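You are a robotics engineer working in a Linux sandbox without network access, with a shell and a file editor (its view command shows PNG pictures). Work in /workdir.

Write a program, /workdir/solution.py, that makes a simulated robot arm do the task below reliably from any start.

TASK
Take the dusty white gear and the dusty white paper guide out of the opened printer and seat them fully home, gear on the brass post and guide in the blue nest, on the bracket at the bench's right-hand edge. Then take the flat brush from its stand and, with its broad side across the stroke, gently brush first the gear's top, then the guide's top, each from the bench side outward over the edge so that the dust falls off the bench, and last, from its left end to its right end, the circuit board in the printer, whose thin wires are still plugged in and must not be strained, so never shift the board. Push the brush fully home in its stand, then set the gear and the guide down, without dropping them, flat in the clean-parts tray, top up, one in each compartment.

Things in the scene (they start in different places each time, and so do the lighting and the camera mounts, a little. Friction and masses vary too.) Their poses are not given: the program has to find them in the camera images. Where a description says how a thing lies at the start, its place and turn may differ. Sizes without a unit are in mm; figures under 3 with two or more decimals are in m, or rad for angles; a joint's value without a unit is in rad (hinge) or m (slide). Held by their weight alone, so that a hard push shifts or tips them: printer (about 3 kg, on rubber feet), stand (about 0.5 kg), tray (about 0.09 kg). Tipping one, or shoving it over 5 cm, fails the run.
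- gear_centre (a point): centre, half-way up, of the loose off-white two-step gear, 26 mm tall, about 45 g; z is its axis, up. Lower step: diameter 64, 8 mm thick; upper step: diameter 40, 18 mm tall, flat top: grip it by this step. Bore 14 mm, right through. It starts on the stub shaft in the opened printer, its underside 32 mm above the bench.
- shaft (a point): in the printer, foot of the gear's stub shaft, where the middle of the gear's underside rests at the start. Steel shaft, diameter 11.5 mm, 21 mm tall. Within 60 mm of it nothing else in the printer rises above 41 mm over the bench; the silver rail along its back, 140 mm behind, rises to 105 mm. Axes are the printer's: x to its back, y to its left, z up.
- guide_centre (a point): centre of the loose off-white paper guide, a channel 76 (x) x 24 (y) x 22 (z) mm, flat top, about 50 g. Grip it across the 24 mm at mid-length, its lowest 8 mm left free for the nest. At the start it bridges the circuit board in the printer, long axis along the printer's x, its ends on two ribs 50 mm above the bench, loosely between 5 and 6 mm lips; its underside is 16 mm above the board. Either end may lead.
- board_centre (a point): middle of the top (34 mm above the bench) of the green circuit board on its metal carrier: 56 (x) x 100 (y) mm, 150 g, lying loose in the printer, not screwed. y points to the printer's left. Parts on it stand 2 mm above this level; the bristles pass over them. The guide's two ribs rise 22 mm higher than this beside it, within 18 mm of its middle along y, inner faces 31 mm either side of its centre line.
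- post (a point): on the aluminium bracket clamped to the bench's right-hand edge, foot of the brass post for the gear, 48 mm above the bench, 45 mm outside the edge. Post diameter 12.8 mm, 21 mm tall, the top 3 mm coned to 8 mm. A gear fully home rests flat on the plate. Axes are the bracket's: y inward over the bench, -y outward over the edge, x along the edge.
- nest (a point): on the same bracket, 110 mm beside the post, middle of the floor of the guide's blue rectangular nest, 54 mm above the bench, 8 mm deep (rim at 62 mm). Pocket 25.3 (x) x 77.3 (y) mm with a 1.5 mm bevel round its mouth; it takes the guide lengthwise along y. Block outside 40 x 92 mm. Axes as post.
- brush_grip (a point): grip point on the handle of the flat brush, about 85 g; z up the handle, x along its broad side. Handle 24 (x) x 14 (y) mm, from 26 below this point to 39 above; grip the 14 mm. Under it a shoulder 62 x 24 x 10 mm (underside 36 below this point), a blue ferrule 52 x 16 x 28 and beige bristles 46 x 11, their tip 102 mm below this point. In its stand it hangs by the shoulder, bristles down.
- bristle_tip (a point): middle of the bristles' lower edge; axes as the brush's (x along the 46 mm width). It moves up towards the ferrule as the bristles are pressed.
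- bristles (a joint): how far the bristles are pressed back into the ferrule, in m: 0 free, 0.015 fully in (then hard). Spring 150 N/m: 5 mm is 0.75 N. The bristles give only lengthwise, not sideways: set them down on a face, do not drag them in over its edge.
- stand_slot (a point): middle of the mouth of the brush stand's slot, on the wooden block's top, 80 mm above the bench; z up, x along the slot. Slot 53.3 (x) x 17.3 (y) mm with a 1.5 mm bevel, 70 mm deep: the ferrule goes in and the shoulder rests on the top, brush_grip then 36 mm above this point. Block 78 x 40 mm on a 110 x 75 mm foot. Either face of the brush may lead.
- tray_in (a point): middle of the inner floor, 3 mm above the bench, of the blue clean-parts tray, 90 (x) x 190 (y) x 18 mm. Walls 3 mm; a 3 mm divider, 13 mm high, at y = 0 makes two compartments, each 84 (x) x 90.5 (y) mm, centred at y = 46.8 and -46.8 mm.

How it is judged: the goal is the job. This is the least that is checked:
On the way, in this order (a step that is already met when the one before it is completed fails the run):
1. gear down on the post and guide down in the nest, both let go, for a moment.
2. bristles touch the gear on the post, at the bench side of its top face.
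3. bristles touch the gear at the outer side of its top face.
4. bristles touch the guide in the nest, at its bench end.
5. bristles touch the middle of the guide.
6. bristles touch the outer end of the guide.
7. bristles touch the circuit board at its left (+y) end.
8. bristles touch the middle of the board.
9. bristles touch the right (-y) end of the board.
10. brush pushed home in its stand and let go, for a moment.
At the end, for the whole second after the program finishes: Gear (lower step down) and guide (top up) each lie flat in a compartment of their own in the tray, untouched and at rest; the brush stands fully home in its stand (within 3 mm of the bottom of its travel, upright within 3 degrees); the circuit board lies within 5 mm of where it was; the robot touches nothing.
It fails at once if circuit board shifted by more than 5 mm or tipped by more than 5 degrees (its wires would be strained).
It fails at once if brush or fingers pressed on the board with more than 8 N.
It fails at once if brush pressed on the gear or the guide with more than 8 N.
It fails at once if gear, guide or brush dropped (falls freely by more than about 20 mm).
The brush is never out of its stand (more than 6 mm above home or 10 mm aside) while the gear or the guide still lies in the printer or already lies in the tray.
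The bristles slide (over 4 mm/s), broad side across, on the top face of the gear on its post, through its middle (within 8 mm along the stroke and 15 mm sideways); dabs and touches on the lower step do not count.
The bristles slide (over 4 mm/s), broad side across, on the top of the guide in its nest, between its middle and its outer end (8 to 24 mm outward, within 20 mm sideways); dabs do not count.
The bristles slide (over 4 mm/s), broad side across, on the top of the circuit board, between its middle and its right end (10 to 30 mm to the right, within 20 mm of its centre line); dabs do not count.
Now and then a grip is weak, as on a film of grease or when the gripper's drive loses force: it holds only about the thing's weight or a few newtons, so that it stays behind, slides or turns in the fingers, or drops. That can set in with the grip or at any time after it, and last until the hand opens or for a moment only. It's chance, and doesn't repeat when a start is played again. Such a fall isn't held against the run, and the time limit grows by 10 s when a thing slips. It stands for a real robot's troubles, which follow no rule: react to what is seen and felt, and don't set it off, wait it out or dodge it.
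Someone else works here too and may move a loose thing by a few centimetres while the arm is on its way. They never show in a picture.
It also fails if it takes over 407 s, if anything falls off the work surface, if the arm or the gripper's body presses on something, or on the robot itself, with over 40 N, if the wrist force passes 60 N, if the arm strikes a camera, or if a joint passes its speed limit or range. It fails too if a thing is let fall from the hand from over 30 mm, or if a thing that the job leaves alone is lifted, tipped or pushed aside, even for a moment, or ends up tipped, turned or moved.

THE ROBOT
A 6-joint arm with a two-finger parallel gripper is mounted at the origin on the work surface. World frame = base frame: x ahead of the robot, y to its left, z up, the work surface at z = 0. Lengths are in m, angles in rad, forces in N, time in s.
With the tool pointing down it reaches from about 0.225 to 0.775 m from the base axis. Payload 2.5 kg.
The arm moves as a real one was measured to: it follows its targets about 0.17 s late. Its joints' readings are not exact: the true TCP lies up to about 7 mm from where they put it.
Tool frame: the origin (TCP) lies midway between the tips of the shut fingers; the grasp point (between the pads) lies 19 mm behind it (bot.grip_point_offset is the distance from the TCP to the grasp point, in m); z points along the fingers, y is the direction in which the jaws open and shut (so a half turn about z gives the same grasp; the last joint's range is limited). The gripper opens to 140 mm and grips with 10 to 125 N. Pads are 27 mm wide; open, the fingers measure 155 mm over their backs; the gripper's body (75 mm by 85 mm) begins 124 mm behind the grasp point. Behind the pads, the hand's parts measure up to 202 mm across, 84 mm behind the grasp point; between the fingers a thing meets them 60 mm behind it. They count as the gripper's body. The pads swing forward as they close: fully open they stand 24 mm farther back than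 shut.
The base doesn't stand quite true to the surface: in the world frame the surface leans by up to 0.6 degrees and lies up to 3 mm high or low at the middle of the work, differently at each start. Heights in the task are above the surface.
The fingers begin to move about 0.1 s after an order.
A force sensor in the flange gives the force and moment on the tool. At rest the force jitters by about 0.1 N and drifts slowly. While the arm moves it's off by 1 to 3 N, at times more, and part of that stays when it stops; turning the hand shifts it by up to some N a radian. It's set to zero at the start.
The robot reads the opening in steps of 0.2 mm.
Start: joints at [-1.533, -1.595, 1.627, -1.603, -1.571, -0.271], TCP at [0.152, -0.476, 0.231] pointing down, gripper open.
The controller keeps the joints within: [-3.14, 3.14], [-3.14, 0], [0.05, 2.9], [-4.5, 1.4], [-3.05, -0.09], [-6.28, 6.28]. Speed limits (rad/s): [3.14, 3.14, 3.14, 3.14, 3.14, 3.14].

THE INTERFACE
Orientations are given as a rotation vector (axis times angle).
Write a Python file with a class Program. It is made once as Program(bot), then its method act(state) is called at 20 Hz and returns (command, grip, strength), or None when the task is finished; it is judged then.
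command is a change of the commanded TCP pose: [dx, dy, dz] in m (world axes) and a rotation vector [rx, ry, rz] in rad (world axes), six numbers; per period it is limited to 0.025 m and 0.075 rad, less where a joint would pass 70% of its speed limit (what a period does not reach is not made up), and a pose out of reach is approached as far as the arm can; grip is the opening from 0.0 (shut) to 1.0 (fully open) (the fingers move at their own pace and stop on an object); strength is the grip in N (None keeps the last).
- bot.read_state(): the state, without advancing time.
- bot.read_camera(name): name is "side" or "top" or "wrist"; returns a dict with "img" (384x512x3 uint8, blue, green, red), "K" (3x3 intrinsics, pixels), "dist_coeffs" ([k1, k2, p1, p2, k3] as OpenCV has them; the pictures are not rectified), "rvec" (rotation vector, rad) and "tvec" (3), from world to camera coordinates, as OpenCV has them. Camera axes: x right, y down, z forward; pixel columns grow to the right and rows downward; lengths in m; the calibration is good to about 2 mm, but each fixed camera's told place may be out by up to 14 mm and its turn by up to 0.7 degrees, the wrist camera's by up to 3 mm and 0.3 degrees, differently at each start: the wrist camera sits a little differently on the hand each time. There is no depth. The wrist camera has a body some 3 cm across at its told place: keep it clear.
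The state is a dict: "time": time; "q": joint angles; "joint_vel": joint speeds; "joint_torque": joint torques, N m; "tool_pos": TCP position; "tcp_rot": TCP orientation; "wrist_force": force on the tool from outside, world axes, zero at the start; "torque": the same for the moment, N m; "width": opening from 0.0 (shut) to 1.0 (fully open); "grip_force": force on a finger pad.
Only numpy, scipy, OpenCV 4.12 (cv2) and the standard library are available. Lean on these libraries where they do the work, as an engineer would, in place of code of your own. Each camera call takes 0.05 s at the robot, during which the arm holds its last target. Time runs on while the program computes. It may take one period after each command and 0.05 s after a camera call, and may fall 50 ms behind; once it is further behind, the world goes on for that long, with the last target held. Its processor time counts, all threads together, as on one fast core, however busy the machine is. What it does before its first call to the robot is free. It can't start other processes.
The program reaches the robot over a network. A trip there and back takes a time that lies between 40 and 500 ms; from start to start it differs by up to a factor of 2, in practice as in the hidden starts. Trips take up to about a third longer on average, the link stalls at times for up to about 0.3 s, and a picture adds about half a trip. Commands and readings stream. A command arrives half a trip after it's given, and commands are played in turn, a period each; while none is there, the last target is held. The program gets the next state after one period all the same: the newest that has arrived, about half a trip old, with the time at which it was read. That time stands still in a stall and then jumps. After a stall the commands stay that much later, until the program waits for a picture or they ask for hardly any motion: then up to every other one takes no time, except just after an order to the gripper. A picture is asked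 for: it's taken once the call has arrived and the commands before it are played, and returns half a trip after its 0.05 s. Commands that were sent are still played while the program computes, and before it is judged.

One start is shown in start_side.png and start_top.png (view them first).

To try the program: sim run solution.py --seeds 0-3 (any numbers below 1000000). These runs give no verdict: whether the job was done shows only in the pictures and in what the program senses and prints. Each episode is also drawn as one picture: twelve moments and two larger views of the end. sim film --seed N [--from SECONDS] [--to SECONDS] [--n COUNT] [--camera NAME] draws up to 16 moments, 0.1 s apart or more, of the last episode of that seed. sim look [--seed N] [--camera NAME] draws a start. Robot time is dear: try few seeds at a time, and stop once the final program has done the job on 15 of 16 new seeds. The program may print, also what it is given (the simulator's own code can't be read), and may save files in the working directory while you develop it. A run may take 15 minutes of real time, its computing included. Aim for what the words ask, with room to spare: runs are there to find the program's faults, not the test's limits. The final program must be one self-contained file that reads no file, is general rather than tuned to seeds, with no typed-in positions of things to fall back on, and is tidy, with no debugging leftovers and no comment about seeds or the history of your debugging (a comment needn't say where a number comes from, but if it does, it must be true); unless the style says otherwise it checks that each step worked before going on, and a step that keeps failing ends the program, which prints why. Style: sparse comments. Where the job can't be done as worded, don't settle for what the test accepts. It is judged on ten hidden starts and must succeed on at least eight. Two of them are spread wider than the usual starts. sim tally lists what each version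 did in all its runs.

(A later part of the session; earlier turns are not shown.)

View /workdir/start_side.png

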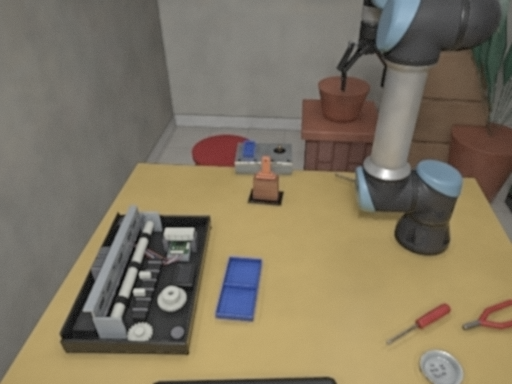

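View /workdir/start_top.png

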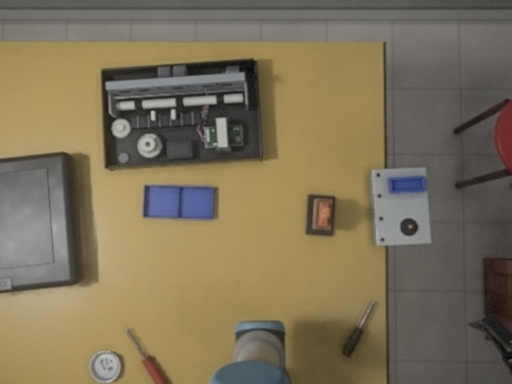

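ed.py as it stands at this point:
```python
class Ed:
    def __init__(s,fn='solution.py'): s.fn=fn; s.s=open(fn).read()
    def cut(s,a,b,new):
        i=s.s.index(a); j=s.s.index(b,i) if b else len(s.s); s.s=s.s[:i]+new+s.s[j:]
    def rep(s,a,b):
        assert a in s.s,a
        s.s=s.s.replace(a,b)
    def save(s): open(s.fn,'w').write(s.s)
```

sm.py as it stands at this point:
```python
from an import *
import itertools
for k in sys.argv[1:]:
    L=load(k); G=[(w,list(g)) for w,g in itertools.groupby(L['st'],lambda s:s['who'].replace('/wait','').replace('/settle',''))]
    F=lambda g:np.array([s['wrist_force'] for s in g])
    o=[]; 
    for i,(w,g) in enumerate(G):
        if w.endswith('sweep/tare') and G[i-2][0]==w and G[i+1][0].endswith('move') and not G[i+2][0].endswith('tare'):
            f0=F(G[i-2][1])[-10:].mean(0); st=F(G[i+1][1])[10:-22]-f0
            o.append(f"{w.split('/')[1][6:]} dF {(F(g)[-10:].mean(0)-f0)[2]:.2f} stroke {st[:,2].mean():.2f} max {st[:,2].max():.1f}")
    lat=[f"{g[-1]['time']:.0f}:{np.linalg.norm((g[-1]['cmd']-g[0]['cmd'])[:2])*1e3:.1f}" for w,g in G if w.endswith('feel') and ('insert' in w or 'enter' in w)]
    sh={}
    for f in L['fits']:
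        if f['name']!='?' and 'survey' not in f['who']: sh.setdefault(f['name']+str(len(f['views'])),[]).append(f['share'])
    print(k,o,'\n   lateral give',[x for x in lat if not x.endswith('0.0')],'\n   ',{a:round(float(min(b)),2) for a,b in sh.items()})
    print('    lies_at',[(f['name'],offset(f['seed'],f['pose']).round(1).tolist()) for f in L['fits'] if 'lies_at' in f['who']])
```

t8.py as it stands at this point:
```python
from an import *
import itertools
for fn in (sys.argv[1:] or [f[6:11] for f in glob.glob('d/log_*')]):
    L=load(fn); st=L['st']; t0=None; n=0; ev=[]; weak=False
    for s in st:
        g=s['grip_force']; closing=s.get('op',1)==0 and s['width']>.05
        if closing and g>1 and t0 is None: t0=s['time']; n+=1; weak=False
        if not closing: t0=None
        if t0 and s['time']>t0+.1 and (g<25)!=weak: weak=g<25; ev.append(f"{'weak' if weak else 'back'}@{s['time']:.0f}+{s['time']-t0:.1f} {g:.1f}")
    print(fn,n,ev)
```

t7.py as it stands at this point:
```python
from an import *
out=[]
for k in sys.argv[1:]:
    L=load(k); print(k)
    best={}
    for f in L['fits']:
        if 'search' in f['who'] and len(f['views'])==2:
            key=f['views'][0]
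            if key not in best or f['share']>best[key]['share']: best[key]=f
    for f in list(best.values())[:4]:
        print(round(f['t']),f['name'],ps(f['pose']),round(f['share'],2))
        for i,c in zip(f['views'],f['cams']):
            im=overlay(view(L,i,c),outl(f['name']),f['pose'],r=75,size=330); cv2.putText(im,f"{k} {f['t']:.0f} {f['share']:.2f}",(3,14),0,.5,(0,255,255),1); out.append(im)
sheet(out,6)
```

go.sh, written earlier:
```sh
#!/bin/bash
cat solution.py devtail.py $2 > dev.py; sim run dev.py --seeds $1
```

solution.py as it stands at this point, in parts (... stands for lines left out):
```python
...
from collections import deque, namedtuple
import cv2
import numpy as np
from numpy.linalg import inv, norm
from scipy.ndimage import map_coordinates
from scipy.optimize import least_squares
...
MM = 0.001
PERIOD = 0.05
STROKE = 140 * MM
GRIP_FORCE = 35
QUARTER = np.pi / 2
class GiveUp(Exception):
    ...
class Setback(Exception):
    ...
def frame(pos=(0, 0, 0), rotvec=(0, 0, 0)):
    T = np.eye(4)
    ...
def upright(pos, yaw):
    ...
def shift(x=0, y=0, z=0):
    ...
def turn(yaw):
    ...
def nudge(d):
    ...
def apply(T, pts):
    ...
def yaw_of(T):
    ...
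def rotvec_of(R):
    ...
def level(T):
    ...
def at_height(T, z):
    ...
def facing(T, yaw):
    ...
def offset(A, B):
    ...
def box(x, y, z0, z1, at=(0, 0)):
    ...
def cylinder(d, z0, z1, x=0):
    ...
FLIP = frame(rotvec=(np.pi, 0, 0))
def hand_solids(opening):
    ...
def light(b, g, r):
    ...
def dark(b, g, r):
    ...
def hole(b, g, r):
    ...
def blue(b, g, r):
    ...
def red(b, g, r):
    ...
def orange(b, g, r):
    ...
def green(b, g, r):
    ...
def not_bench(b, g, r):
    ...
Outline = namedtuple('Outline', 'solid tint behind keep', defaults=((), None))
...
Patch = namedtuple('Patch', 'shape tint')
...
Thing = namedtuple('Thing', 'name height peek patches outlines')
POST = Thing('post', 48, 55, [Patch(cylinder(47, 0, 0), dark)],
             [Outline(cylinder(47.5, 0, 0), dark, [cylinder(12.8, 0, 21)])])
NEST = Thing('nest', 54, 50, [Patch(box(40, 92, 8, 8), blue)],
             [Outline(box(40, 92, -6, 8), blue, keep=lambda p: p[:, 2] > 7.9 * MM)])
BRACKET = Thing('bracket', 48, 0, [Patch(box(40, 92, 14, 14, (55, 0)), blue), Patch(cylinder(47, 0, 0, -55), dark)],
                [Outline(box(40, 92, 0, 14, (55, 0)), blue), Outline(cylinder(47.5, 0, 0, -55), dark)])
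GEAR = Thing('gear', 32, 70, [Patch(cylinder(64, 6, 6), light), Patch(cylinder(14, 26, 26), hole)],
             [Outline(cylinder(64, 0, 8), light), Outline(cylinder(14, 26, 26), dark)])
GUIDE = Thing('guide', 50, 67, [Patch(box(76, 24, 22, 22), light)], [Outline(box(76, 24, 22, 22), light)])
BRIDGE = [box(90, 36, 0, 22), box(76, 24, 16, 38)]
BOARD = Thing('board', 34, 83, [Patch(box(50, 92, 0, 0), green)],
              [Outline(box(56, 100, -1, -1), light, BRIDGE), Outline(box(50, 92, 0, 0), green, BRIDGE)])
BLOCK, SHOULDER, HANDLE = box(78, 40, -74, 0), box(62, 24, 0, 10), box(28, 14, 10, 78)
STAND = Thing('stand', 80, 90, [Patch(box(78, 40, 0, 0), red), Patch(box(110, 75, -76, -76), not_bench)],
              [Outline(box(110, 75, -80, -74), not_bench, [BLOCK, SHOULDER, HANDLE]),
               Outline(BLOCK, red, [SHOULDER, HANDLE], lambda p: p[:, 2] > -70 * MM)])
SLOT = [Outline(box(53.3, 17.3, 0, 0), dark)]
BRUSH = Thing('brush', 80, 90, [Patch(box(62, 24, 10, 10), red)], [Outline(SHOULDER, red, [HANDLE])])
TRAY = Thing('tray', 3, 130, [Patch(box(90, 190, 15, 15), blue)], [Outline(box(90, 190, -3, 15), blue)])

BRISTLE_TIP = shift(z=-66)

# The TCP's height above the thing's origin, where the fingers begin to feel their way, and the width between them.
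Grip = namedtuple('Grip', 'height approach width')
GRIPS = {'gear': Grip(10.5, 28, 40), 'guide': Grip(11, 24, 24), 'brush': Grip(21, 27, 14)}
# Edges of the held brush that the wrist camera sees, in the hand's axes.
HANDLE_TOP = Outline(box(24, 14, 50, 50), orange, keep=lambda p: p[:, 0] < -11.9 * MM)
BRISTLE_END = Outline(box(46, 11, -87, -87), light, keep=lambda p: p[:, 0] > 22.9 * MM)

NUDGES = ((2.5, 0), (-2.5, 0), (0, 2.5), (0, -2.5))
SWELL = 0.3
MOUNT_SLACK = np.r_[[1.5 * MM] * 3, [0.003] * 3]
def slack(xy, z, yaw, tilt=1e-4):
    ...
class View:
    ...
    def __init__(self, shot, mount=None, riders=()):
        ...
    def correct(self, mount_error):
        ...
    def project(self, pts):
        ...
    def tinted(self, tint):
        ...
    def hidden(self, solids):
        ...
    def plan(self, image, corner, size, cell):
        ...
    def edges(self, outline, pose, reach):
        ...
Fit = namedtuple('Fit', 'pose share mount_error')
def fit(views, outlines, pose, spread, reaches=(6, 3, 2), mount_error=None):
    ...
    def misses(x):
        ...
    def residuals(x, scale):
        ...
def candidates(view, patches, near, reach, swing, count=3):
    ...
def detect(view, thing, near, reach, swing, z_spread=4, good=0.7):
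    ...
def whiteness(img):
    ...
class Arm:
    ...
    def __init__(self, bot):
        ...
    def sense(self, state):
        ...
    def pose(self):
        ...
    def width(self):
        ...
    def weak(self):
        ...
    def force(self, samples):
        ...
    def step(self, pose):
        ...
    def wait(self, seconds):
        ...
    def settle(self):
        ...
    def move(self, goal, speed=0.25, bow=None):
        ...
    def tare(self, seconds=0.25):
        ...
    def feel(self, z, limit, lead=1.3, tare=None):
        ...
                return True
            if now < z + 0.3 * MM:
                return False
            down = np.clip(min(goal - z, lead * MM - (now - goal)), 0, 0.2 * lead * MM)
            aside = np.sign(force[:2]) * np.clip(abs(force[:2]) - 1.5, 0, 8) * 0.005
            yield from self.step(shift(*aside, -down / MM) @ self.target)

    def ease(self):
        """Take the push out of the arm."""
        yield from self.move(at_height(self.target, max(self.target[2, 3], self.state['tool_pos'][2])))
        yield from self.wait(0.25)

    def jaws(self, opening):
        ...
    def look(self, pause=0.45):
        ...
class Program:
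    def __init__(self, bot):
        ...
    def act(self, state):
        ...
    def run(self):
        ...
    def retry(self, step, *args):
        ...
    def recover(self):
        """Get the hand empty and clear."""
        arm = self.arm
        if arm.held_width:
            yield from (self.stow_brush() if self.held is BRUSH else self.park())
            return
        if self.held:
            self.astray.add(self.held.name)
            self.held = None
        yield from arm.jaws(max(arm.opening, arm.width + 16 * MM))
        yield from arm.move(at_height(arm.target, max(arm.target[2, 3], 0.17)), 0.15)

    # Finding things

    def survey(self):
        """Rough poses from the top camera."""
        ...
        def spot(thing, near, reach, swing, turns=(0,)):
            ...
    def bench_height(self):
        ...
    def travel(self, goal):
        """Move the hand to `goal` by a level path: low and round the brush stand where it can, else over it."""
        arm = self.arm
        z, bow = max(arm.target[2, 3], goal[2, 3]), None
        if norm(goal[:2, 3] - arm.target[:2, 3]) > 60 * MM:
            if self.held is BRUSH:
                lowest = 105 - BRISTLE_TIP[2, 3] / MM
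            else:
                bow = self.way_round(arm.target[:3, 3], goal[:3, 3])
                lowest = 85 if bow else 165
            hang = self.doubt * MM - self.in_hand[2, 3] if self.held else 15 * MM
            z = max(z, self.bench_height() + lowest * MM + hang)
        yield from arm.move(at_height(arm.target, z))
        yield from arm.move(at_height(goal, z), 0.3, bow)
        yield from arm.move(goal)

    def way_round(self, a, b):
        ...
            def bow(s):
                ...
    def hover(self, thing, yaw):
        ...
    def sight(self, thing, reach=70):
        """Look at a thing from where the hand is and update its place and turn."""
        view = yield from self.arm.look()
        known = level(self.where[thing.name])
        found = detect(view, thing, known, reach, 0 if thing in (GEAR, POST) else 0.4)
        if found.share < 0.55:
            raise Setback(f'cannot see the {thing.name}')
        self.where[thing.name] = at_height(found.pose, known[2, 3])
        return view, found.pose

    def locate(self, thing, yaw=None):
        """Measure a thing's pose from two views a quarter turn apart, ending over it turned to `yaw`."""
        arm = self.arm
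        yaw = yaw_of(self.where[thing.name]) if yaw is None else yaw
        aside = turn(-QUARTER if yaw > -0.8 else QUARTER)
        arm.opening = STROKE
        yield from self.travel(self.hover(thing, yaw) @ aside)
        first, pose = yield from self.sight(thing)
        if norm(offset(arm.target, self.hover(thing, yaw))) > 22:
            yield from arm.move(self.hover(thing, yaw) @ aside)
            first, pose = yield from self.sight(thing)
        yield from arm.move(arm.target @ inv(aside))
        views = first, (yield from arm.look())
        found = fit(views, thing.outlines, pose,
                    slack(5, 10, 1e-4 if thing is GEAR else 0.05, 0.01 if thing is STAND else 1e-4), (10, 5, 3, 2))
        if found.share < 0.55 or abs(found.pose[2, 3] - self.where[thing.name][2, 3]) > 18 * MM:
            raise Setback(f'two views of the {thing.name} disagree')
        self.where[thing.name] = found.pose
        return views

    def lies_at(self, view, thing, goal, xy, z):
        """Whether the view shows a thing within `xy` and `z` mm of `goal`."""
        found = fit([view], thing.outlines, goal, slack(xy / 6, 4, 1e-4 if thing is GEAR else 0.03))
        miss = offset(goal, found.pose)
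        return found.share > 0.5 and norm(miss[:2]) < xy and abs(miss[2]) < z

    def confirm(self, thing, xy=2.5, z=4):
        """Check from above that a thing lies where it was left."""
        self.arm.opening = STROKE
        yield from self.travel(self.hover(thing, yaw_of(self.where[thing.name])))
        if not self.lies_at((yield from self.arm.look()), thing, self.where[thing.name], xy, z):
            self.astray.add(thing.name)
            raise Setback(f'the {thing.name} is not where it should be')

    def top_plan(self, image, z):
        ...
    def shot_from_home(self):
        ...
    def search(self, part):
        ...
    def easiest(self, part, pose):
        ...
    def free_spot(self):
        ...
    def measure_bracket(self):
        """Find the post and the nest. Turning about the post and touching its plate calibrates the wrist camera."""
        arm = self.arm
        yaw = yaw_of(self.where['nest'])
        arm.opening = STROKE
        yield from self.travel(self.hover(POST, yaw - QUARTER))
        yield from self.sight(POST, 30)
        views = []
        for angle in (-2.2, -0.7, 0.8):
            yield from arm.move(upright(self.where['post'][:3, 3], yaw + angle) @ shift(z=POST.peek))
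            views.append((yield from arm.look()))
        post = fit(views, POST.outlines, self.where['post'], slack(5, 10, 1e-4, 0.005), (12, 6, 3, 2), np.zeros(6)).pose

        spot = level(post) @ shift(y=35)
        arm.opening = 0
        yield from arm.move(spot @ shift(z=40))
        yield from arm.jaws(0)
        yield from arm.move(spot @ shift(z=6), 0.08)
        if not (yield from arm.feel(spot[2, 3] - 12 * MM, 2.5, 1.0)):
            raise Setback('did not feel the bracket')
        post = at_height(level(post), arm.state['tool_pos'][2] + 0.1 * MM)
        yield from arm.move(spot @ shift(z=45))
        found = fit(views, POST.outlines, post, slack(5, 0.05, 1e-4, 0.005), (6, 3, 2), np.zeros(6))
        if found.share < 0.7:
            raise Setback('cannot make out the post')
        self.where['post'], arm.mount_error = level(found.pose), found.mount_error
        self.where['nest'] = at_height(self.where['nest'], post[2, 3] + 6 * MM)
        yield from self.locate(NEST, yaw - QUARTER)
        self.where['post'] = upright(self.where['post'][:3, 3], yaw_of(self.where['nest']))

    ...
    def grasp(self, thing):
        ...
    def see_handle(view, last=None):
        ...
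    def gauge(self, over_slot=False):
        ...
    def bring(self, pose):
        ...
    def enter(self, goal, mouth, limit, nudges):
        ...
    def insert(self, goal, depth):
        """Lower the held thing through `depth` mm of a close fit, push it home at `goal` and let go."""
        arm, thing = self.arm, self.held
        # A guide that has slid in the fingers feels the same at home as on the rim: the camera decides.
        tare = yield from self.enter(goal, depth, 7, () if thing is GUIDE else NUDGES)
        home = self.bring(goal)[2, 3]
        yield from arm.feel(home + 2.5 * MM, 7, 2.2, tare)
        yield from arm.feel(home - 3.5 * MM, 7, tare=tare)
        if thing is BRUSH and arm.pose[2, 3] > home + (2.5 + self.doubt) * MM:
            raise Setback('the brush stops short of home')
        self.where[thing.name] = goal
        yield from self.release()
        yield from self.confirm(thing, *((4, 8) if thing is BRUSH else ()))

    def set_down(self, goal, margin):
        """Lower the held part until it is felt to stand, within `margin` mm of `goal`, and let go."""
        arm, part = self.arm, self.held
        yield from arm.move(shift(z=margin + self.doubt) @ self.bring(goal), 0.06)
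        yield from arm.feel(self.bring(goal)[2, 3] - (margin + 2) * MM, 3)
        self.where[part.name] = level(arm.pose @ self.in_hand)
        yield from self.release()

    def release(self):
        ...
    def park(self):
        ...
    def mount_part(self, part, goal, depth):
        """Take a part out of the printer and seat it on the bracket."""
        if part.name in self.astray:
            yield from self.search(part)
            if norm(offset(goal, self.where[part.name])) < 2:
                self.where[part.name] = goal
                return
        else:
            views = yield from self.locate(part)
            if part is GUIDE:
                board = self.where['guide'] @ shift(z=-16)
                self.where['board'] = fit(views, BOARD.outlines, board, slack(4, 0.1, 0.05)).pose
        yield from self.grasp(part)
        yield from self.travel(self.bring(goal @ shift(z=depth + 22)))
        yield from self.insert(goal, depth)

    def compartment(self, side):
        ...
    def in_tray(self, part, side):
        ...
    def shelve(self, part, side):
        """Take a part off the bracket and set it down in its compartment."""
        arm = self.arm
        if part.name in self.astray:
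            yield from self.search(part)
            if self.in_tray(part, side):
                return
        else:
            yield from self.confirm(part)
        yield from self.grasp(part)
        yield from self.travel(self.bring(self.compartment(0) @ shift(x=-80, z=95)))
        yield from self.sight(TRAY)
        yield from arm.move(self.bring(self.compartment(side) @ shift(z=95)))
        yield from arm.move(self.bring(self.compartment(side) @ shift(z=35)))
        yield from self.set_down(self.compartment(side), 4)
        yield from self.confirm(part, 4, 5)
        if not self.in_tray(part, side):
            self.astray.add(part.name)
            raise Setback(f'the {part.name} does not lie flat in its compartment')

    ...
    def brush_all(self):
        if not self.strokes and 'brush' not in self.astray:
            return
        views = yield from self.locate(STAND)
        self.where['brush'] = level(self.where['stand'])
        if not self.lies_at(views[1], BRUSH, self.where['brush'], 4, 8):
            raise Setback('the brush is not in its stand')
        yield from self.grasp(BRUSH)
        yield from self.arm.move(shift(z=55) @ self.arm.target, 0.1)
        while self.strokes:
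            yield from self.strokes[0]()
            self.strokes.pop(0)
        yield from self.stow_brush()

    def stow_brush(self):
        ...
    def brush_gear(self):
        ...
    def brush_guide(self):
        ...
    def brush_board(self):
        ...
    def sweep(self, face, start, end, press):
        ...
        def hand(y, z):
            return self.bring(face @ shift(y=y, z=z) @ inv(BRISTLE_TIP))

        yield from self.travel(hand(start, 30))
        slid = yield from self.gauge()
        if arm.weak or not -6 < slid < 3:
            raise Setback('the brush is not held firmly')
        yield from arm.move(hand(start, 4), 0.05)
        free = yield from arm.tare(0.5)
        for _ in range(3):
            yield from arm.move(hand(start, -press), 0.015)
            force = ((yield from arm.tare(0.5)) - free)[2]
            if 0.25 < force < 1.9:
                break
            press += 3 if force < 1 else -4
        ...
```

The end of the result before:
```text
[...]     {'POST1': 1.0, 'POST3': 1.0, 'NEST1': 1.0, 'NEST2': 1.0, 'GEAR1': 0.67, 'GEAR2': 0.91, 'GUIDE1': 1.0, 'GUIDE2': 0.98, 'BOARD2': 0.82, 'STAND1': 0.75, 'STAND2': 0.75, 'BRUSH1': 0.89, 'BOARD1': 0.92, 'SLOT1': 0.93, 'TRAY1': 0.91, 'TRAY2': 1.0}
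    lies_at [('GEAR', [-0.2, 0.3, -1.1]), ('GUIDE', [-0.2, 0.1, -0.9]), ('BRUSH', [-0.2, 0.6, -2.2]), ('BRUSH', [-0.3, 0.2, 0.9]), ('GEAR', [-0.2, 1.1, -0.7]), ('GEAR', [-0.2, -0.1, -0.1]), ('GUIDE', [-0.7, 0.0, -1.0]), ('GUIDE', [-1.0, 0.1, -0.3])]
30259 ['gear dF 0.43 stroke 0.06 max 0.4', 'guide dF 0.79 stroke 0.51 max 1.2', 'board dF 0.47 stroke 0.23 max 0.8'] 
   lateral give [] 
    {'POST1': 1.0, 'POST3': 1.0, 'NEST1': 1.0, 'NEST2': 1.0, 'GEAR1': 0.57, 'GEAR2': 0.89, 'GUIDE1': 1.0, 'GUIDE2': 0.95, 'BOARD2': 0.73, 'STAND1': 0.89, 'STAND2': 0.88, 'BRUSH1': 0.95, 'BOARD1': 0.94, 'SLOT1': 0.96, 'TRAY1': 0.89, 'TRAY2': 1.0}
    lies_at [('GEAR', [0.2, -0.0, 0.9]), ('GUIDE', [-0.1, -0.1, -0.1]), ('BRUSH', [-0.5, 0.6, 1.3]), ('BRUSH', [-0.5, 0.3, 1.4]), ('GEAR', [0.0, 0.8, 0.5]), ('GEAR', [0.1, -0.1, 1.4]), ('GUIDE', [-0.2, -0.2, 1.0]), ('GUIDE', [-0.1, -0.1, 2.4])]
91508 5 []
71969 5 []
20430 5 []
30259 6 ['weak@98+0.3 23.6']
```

```bash
cd /workdir; python3 an.py phases 30259 94 106; python3 an.py phases 30259 150 163;python3 an.py fits 30259 88 165 "'all'" | cut -c1-170; python3 an.py trace 30259 97.5 103 3 | cut -c1-30,45-
```

View /workdir/d/m.png

```text
94.1 0.3 brush_all/grasp/jaws                          [415.21 159.03 170.  ] [ 1.06 -0.66  0.16] fz -0.1 0.4 w30.4 g0.0
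94.4 0.9 brush_all/grasp/move                          [416.63 154.02 136.53] [ 0.81 -1.17  0.31] fz -0.3 1.1 w29.9 g0.0
95.3 0.8 brush_all/grasp/feel/tare                     [416.52 154.02 108.55] [ 1.05 -1.05  0.51] fz -0.7 0.7 w29.9 g0.0
96.1 1.5 brush_all/grasp/feel                          [416.5  154.02 102.64] [ 0.8  -0.97  0.15] fz -0.2 0.8 w29.9 g0.0
97.6 0.7 brush_all/grasp/jaws                          [416.57 154.03 102.59] [ 1.01 -1.06  0.7 ] fz -0.4 1.4 w13.7 g23.6
98.3 0.1 brush_all/grasp/look                          [416.53 154.03 102.55] [ 0.95 -0.78  0.25] fz 0.2 0.3 w13.9 g11.0
99.0 0.5 brush_all/grasp/jaws                          [416.52 154.01 102.54] [ 0.99 -0.97  0.21] fz 0.1 0.6 w29.2 g0.0
99.5 0.2 brush_all/grasp/feel/tare                     [416.51 154.03 102.53] [ 0.92 -0.86  0.22] fz -0.1 0.4 w29.9 g0.0
99.7 0.7 brush_all/grasp/jaws                          [416.59 154.04 102.62] [ 1.03 -0.43  1.45] fz -0.2 1.7 w13.5 g34.3
100.4 0.1 brush_all/grasp/look                          [416.59 154.04 102.61] [ 0.95 -0.6   1.4 ] fz 1.2 1.6 w13.5 g34.3
100.9 0.7 brush_all/grasp/move                          [416.44 154.02 113.06] [ 0.92 -1.01 -1.05] fz -1.6 1.5 w13.5 g34.2
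101.6 0.6 brush_all/grasp                               [416.49 154.02 130.27] [ 0.65 -1.21 -1.15] fz -1.5 -0.8 w13.5 g34.2
102.2 0.8 brush_all/move                                [416.52 154.02 155.27] [ 1.05 -1.01 -1.08] fz -1.7 -0.9 w13.5 g34.2
103.1 3.2 brush_all/brush_gear/sweep/travel/move        [ 447.23 -348.96  199.34] [ 0.43 -0.93 -0.93] fz -2.2 0.3 w13.5 g34.1
150.0 0.8 brush_all/stow_brush/insert/enter/tare        [416.46 154.01 133.48] [ 1.12 -0.67 -0.91] fz -1.1 -0.4 w13.5 g34.1
150.8 2.2 brush_all/stow_brush/insert/enter/feel        [416.45 154.02 125.79] [ 1.1  -0.59 -0.43] fz -1.1 -0.4 w13.5 g34.1
153.0 5.8 brush_all/stow_brush/insert/feel              [416.77 154.03 102.53] [ 0.27 -0.71  6.28] fz -1.2 7.9 w13.5 g35.1
158.9 0.2 brush_all/stow_brush/insert/release/ease/move [417.16 154.08 102.4 ] [-2.04 -0.53 16.36] fz 9.8 18.5 w13.5 g36.3
159.1 0.2 brush_all/stow_brush/insert/release/ease      [417.07 154.07 102.5 ] [-0.44 -0.73 11.96] fz 9.0 19.3 w13.5 g35.4
159.4 0.5 brush_all/stow_brush/insert/release/jaws      [416.51 154.02 102.53] [ 1.08 -0.66  0.62] fz 0.3 5.1 w29.9 g0.0
159.8 0.9 brush_all/stow_brush/insert/release/move      [416.59 154.02 130.17] [ 1.33 -0.98 -0.23] fz -1.0 0.4 w29.9 g0.0
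160.7 0.4 brush_all/stow_brush/insert/confirm/travel/move [416.69 154.03 167.46] [ 1.08 -0.91  0.29] fz -0.8 0.7 w29.9 g0.0
161.1 0.5 brush_all/stow_brush/insert/confirm/look      [411.69 169.79 171.52] [ 0.97 -0.8   0.11] fz -0.2 0.4 w121.1 g0.0
162.0 3.1 locate/travel/move                            [ 410.3 -123.2  169.9] [-0.62  0.17  1.12] fz -1.1 1.6 w140.0 g0.0
90 brush_all/locate/sight/detect STAND [13] [416.96 153.67  79.93] r[-0. -0.] yaw 17.00 d[ 0.58  0.87 -0.07] sh 0.89 
93 brush_all/locate STAND [13, 14] [416.54 154.01  81.53] r[-0.38 -0.28] yaw 17.06 d[-0.31  0.45  1.61] sh 0.88 
93 brush_all/lies_at BRUSH [14] [415.87 154.43  82.79] r[0. 0.] yaw 17.20 d[-0.52  0.6   1.25] sh 0.95 
98 brush_all/grasp/see_handle ? [15] [416.53 154.03 108.06] r[-0. -0.] yaw 17.06 d[-0.    0.   15.52] sh 0.86 
100 brush_all/grasp/see_handle ? [16] [416.59 154.05 107.99] r[-0.   -0.01] yaw 17.06 d[-0.    0.   15.38] sh 1.00 
107 brush_all/brush_gear/sweep/gauge/see_handle ? [17] [ 447.79 -359.03  203.35] r[0.01 0.01] yaw -2.29 d[ 0.   0.  -0.4] sh 0.86 
113 brush_all/brush_gear/sweep/gauge/see_handle ? [18] [ 446.06 -403.04  203.15] r[0. 0.] yaw -2.29 d[ 0.    0.   -0.51] sh 0.86 
115 brush_all/brush_guide/sweep/gauge/see_handle ? [19] [ 558.42 -346.65  205.49] r[0.01 0.01] yaw -2.28 d[ 0.    0.   -1.17] sh 0.71 
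123 brush_all/brush_guide/sweep/gauge/see_handle ? [20] [ 555.65 -424.46  206.02] r[0. 0.] yaw -2.29 d[ 0.    0.   -0.58] sh 0.71 
127 brush_all/brush_board/brush_board/sight/detect BOARD [21] [572.99  19.21  47.97] r[0. 0.] yaw -3.80 d[ 1.07 -0.22  7.14] sh 0.94 
130 brush_all/brush_board/brush_board/sweep/gauge/see_handle ? [22] [575.8   63.15 162.99] r[0.   0.02] yaw -3.80 d[-0.    0.   -0.37] sh 0.86 
138 brush_all/brush_board/brush_board/sweep/gauge/see_handle ? [23] [569.94 -25.65 162.74] r[0.   0.01] yaw -3.80 d[ 0.    0.   -0.32] sh 0.86 
141 brush_all/brush_board/sight/detect BOARD [24] [573.06  19.26  47.91] r[0. 0.] yaw -3.77 d[0.07 0.05 7.08] sh 0.95 
144 brush_all/stow_brush/sight/detect STAND [25] [416.92 153.6   80.93] r[-0.  0.] yaw 17.01 d[ 0.24 -0.49 -0.6 ] sh 0.97 
144 brush_all/stow_brush SLOT [25] [417.09 154.86  81.53] r[-0.  0.] yaw 17.15 d[ 0.53  1.15 -0.  ] sh 0.96 
145 brush_all/stow_brush/gauge/see_handle ? [26] [416.17 153.94 197.81] r[0.   0.02] yaw 17.06 d[ 0.  0. -0.] sh 1.00 
161 brush_all/stow_brush/insert/confirm/lies_at BRUSH [27] [415.99 154.1   82.96] r[0. 0.] yaw 17.13 d[-0.5   0.25  1.43] sh 0.98 
97.63 brush_all/grasp/jaws/wai [416.54 154.01 102.53] [-0.03  0.01  0.05] [ 1.01 -0.89  0.4 ] w29.9 g0.0
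97.82 brush_all/grasp/jaws/wai [416.54 154.01 102.53] [-0.02  0.01  0.02] [ 0.96 -1.12  0.09] w29.9 g0.0
97.97 brush_all/grasp/jaws/wai [416.54 154.01 102.53] [-0.03  0.03  0.  ] [ 0.96 -0.76  0.69] w13.9 g1.7
98.12 brush_all/grasp/jaws/wai [416.54 154.01 102.53] [0.03 0.03 0.06] [ 0.86 -0.71  1.36] w13.5 g35.0
98.27 brush_all/grasp/look/wai [416.54 154.01 102.53] [-0.02  0.03  0.01] [ 1.04 -0.69  0.26] w13.9 g12.8
98.98 brush_all/grasp/jaws/wai [416.54 154.01 102.53] [-0.01  0.02  0.01] [ 0.94 -0.55  0.21] w13.9 g10.6
99.16 brush_all/grasp/jaws/wai [416.54 154.01 102.53] [-0.01  0.02  0.02] [ 0.77 -0.73  0.18] w13.9 g10.6
99.32 brush_all/grasp/jaws/wai [416.54 154.01 102.53] [0.   0.02 0.03] [ 1.02 -0.98  0.27] w13.9 g10.6
99.47 brush_all/grasp/feel/tar [416.54 154.01 102.53] [-0.01  0.02  0.01] [ 0.96 -0.8   0.06] w29.9 g0.0
99.62 brush_all/grasp/feel/tar [416.54 154.01 102.53] [-0.03  0.02 -0.  ] [ 0.77 -0.66  0.29] w29.9 g0.0
99.78 brush_all/grasp/jaws/wai [416.54 154.01 102.53] [-0.03  0.02  0.  ] [ 1.1  -1.07  0.31] w29.9 g0.0
99.94 brush_all/grasp/jaws/wai [416.54 154.01 102.53] [-0.03  0.01  0.  ] [ 1.06 -0.92  0.29] w29.9 g0.0
100.05 brush_all/grasp/jaws/wa  [416.54 154.01 102.53] [-0.03  0.01  0.  ] [ 0.82 -0.83 -0.16] w29.1 g0.0
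100.22 brush_all/grasp/jaws/wa  [416.54 154.01 102.53] [0.05 0.04 0.09] [ 0.75 -0.62  1.32] w13.5 g34.3
100.37 brush_all/grasp/jaws/wa  [416.54 154.01 102.53] [0.05 0.03 0.08] [ 1.15 -0.73  1.21] w13.5 g34.3
100.94 brush_all/grasp/move     [416.54 154.01 102.94] [ 0.05  0.03 -0.33] [ 0.79 -0.75  1.18] w13.5 g34.3
101.10 brush_all/grasp/move     [416.54 154.01 108.08] [ 0.05  0.03 -5.47] [ 0.86 -0.91  1.41] w13.5 g34.3
101.22 brush_all/grasp/move     [416.54 154.01 116.53] [  0.03   0.03 -13.9 ] [ 0.91 -0.75 -0.18] w13.5 g34.3
101.40 brush_all/grasp/move     [416.54 154.01 124.98] [ -0.17   0.   -19.78] [ 0.86 -0.92 -1.59] w13.5 g34.2
101.53 brush_all/grasp/move     [416.54 154.01 130.13] [ -0.12   0.01 -19.69] [ 0.81 -1.05 -1.09] w13.5 g34.2
101.70 brush_all/grasp/settle/  [416.54 154.01 130.53] [ -0.05   0.01 -11.1 ] [ 1.22 -1.03 -1.08] w13.5 g34.2
101.78 brush_all/grasp/settle/  [416.54 154.01 130.53] [-0.01  0.01 -7.85] [ 0.95 -0.9  -1.46] w13.5 g34.2
102.02 brush_all/grasp/settle/  [416.54 154.01 130.53] [-0.02  0.02 -0.97] [ 1.03 -0.86 -1.17] w13.5 g34.2
102.11 brush_all/grasp/settle/  [416.54 154.01 130.53] [-0.04  0.02 -0.37] [ 0.7  -1.26 -1.21] w13.5 g34.2
102.27 brush_all/move           [416.54 154.01 132.64] [-0.08  0.01 -2.22] [ 0.78 -1.1  -1.01] w13.5 g34.2
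102.46 brush_all/move           [416.54 154.01 142.01] [ -0.08   0.02 -11.55] [ 0.71 -0.74 -1.08] w13.5 g34.2
102.61 brush_all/move           [416.54 154.01 155.61] [ -0.13  -0.   -24.67] [ 1.2  -1.09 -1.46] w13.5 g34.2
102.77 brush_all/move           [416.54 154.01 169.82] [ -0.17  -0.   -34.31] [ 0.64 -0.66 -1.1 ] w13.5 g34.2
102.90 brush_all/move           [416.54 154.01 181.  ] [ -0.1    0.   -36.65] [ 0.97 -0.67 -1.16] w13.5 g34.2
```

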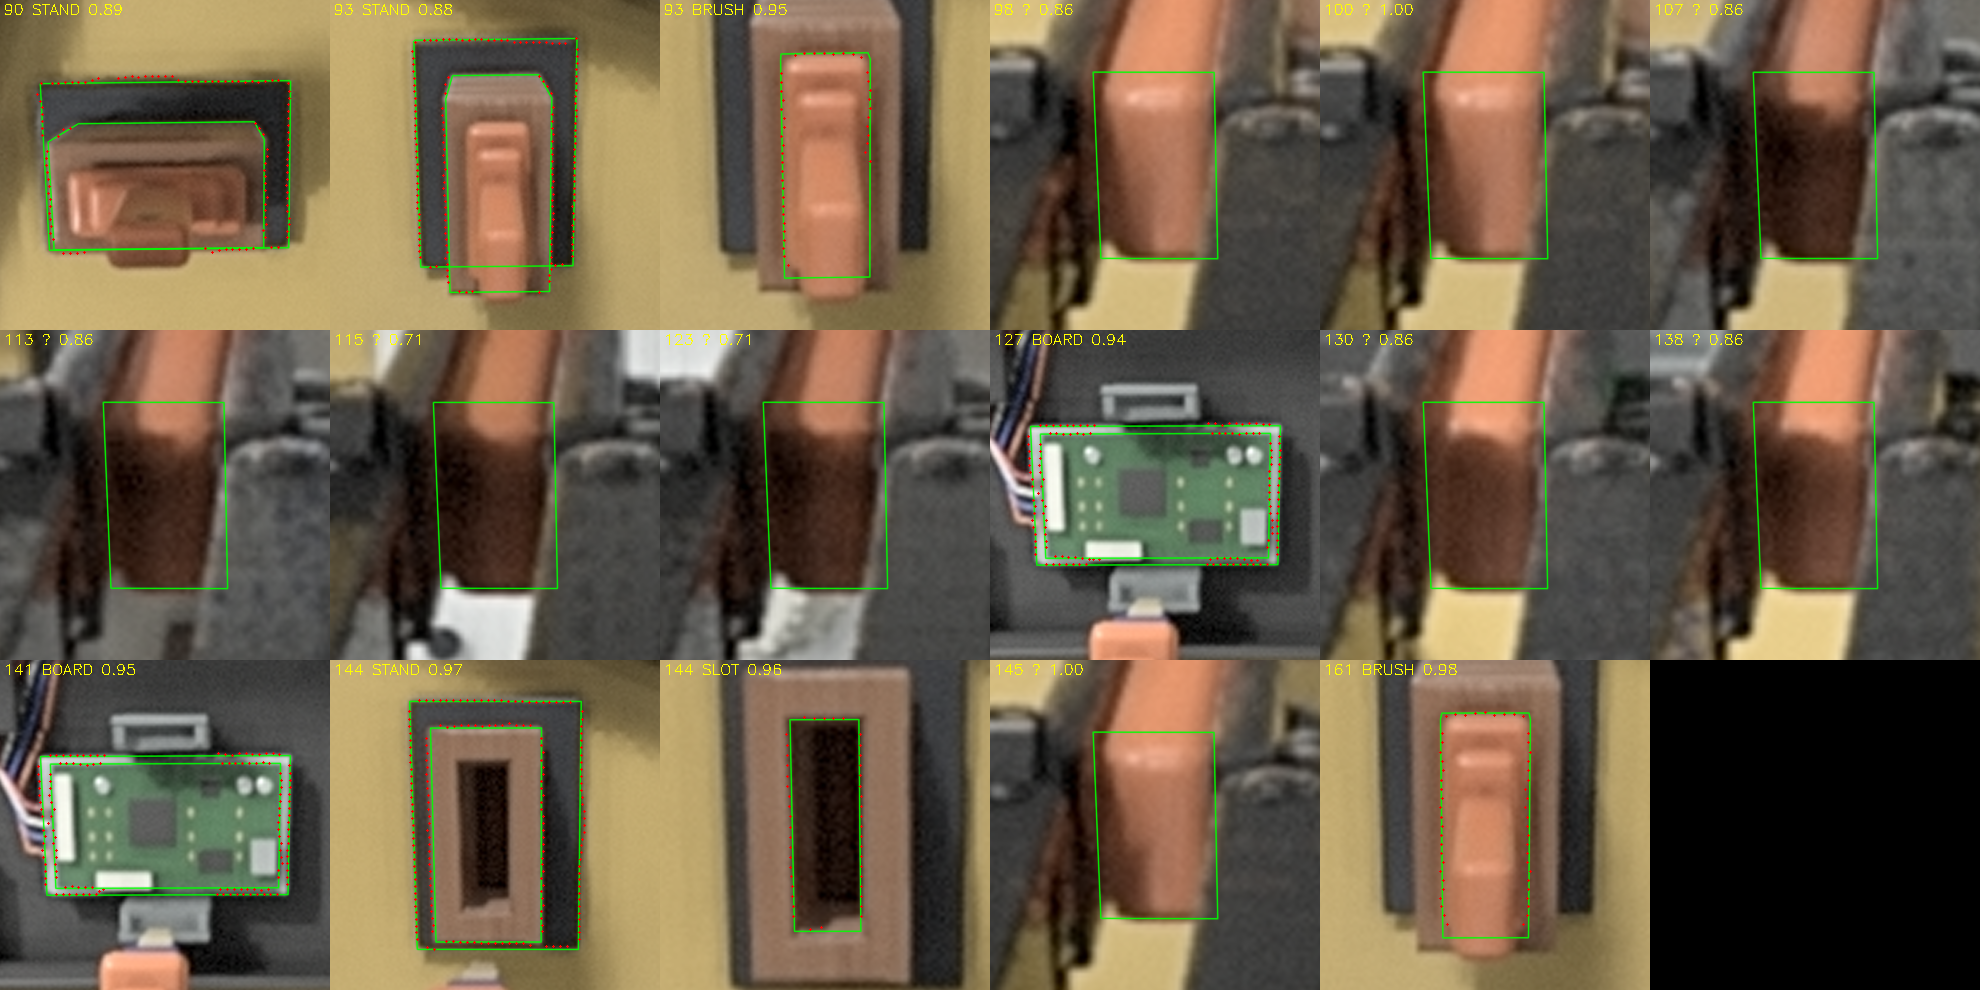

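```bash
cd /workdir; python3 - <<'E'
from ed import *
e=Ed()
e.rep('''    def ease(self):''','''    def touch(self, surface, margin):
        """The height at which the fingertips meet a surface expected within `margin` mm of a pose."""
        yield from self.move(shift(z=margin) @ surface, 0.1)
        if not (yield from self.feel(surface[2, 3] - margin * MM, 2.5, 1.2)):
            raise Setback('the fingers felt no surface')
        z = self.state['tool_pos'][2] + 0.1 * MM
        yield from self.move(at_height(self.target, z + 22 * MM))
        return z

    def ease(self):''')
e.cut("        yield from arm.move(spot @ shift(z=6), 0.08)","        found = fit(views, POST",'''        post = at_height(level(post), (yield from arm.touch(spot, 7)))
        yield from arm.move(spot @ shift(z=45))
''')
e.cut("        views = yield from self.locate(STAND)","        yield from self.grasp(BRUSH)",'''        arm = self.arm
        views = yield from self.locate(STAND)
        stand = self.where['stand']
        if not self.lies_at(views[1], BRUSH, level(stand), 4, 9):
            raise Setback('the brush is not in its stand')
        # The bristles' pressure depends on this height, so the fingers feel the block on both sides of the shoulder.
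        arm.opening = 32 * MM
        yield from arm.move(at_height(level(stand), arm.target[2, 3]))
        yield from arm.jaws(arm.opening)
        yield from arm.move(level(stand) @ shift(z=20), 0.1)
        stand = at_height(stand, (yield from arm.touch(level(stand), 10)) + 0.6 * MM)
        self.where['stand'] = fit(views, STAND.outlines, stand, slack(2, 0.05, 0.02, 0.01), (3, 2)).pose
        self.where['brush'] = level(self.where['stand'])
''')
e.rep("        yield from self.arm.move(shift(z=55) @ self.arm.target, 0.1)","        yield from arm.move(shift(z=55) @ arm.target, 0.1)")
e.rep("Grip(21, 27, 14)","Grip(21, 22, 14)")
e.rep("if 0.25 < force < 1.9:","if 0.5 < force < 2:")
e.rep("press += 3 if force < 1 else -4","press += 2 if force < 1 else -3")
e.cut("        yield from arm.feel(home - 3.5 * MM, 7, tare=tare)","    def set_down",'''        pushed = yield from arm.feel(home - 3.5 * MM, 7, tare=tare)
        short = (arm.pose[2, 3] - home) / MM
        if thing is BRUSH and short > 2.5 + self.doubt:
            raise Setback('the brush stops short of home')
        self.where[thing.name] = goal
        yield from self.release()
        if thing is BRUSH or pushed and abs(short) < 2:
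            yield from self.confirm(thing)
            return
        self.astray.add(thing.name)
        yield from self.locate(thing, reach=10)
        if not self.is_seated(thing, goal):
            raise Setback(f'the {thing.name} is not fully home')

    def is_seated(self, part, goal):
        miss = offset(goal, self.where[part.name])
        if norm(miss[:2]) > 2 or miss[2] > 2:
            return False
        self.where[part.name] = goal
        self.astray.discard(part.name)
        return True

''')
e.rep('''            if norm(offset(goal, self.where[part.name])) < 2:
                self.where[part.name] = goal
                return''','''            if self.is_seated(part, goal):
                return''')
e.rep("def locate(self, thing, yaw=None):","def locate(self, thing, yaw=None, reach=70):")
e.rep("first, pose = yield from self.sight(thing)","first, pose = yield from self.sight(thing, reach)")
e.rep("def confirm(self, thing, xy=2.5, z=4):","def confirm(self, thing):")
e.rep("thing, self.where[thing.name], xy, z):","thing, self.where[thing.name], 4, 9):")
e.rep("yield from self.confirm(part, 4, 5)","yield from self.confirm(part)")
e.rep("return found.share > 0.5 and norm","return found.share > 0.45 and norm")
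e.rep('''        found = detect(view, thing, known, reach, 0 if thing in (GEAR, POST) else 0.4)
        if found.share < 0.55:''','''        found = detect(view, thing, known, reach, 0 if thing in (GEAR, POST) else 0.4)
        if found.share < 0.5:''')
e.rep("found.share < 0.55 or abs","found.share < 0.5 or abs")
e.save()
E
cat > slip.py <<'E'

_D=Program
class Program(_D):
    plan=None
    def act(s,state):
        r=_D.act(s,state)
        if r is None: return r
        if s.plan is None:
            s.rng=np.random.default_rng(); s.plan={k:(s.rng.uniform(*v[:2]),v[2]) for k,v in PLAN.items()}; s.left=0; s.t0=None
        who=_LOG['st'][-1]['who']
        key=(s.held.name,who.split('/')[0]) if s.held and s.arm.held_width else None
        if key in s.plan and 'travel' in who or s.t0 is not None:
            s.t0=s.t0 or state['time']
            if key not in s.plan: s.t0=None
            elif state['time']-s.t0>s.plan[key][0]:
                s.left=s.plan.pop(key)[1]; s.t0=None; s.w=(GRIPS[s.held.name].width+(0.6 if s.left>5 else 0.1))/140; print('INJECT',key,s.left,round(state['time'],1),s.arm.target[:3,3]*1e3)
        if s.left: s.left-=1; return r[0],s.w,r[2]
        return r
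E
(cat slip.py; echo "PLAN={('gear','mount_part'):(.5,3.5,8),('guide','mount_part'):(.3,2.5,8),('brush','brush_all'):(.5,3.5,1)}") > x.py; ./go.sh 13-15 x.py | tee o.txt; K=$(grep -o 'log_[0-9]*' o.txt | cut -c5-); python3 sm.py $K; python3 t8.py $K;  python3 t7.py $K
```

View /workdir/d/m.png

```text
seed 13: ran (177.77 s, 3.54 s of it while the program computed)
  peaks (forces smoothed over 0.04 s; joint_speed as a share of its limit): {'wrist_N': 21.66, 'joint_speed': 0.45}; upsets: ['tray was moved 32 mm at 30.2 s']
  printed:
    d/log_88688.pkl
    INJECT ('gear', 'mount_part') 8 45.6 [596.82 305.35 114.19]
    INJECT ('guide', 'mount_part') 8 82.7 [424.78 -21.71 110.19]
    84 s, mount_part: a thing slipped out of the fingers
    103 s, mount_part: missed the guide
    127 s, mount_part: missed the guide
    152 s, mount_part: missed the guide
    176 s, mount_part: missed the guide
    Stopped: mount_part keeps failing
seed 14: stopped at 97.25 s: the force at the wrist passed 60 N (97.25 s, 3.01 s of it while the program computed)
  peaks (forces smoothed over 0.04 s; joint_speed as a share of its limit): {'wrist_N': 61.01, 'joint_speed': 0.45}
  printed:
    d/log_82624.pkl
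    INJECT ('gear', 'mount_part') 8 44.6 [ 385.98 -146.13  114.47]
    INJECT ('guide', 'mount_part') 8 75.8 [661.39   7.23 110.47]
    77 s, mount_part: a thing slipped out of the fingers
    97 s, mount_part: the fingers met something on the way to the guide
seed 15: ran (116.34 s, 4.21 s of it while the program computed)
  peaks (forces smoothed over 0.04 s; joint_speed as a share of its limit): {'wrist_N': 16.93, 'joint_speed': 0.4}
  printed:
    d/log_23722.pkl
    44 s, mount_part: a thing slipped out of the fingers
    INJECT ('gear', 'mount_part') 8 58.3 [ 514.93 -279.33  109.5 ]
    59 s, mount_part: a thing slipped out of the fingers
    72 s, mount_part: cannot make out how the gear lies
    93 s, mount_part: cannot make out how the gear lies
    114 s, mount_part: cannot make out how the gear lies
    Stopped: mount_part keeps failing
seed 13 drawn, picture: /workdir/pics/film_24_13.png
seed 14 drawn, picture: /workdir/pics/film_24_14.png
seed 15 drawn, picture: /workdir/pics/film_24_15.png
3 run
88688 [] 
   lateral give [] 
    {'POST1': 1.0, 'POST3': 1.0, 'NEST1': 1.0, 'NEST2': 1.0, 'GEAR1': 0.52, 'GEAR2': 0.86, 'GUIDE1': 0.89, 'GUIDE2': 0.62, 'BOARD2': 0.8}
    lies_at [('GEAR', [-0.8, -0.0, -3.7]), ('GUIDE', [-0.0, 0.1, 4.4]), ('GUIDE', [-0.0, 0.0, -3.8]), ('GUIDE', [-0.0, 0.1, 4.1])]
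82624 [] 
   lateral give [] 
    {'POST1': 1.0, 'POST3': 1.0, 'NEST1': 1.0, 'NEST2': 1.0, 'GEAR1': 0.8, 'GEAR2': 0.93, 'GUIDE1': 0.96, 'GUIDE2': 0.91, 'BOARD2': 0.79}
    lies_at [('GEAR', [-0.0, -0.0, 0.2])]
23722 [] 
   lateral give [] 
    {'POST1': 1.0, 'POST3': 1.0, 'NEST1': 1.0, 'NEST2': 1.0, 'GEAR1': 0.11, 'GEAR2': 0.32}
    lies_at [('GEAR', [0.1, -0.6, 0.1]), ('GEAR', [0.1, -0.6, -9.7]), ('GEAR', [0.0, 0.1, 1.3])]
88688 6 ['weak@46+3.2 4.8', 'back@46+3.6 35.5', 'weak@83+3.6 22.2']
82624 2 ['weak@45+4.6 20.5', 'back@46+5.0 35.5', 'weak@76+2.8 0.0']
23722 2 ['weak@43+0.9 24.4', 'back@43+0.9 27.9', 'weak@43+0.9 11.7', 'weak@59+5.1 20.0']
88688
95 GUIDE [429.7  -19.6    3.68] r[-17.82   1.57] yaw -41.22 0.78
119 GUIDE [424.06 -26.43   2.78] r[-24.58  -0.21] yaw -41.43 0.65
144 GUIDE [419.48 -30.94   3.7 ] r[-17.72   2.38] yaw -41.92 0.82
168 GUIDE [416.46 -34.95   3.96] r[-13.54   2.24] yaw -41.89 0.83
82624
89 GUIDE [676.58  28.23  19.17] r[-9.56  1.16] yaw 15.53 0.92
23722
72 GEAR [621.86 257.79  37.31] r[-4.05  0.55] yaw -0.02 0.4
93 GEAR [620.11 258.62  33.21] r[-3.14  5.87] yaw -0.16 0.44
114 GEAR [620.29 258.53  37.91] r[-0.74  5.28] yaw -0.03 0.43
```

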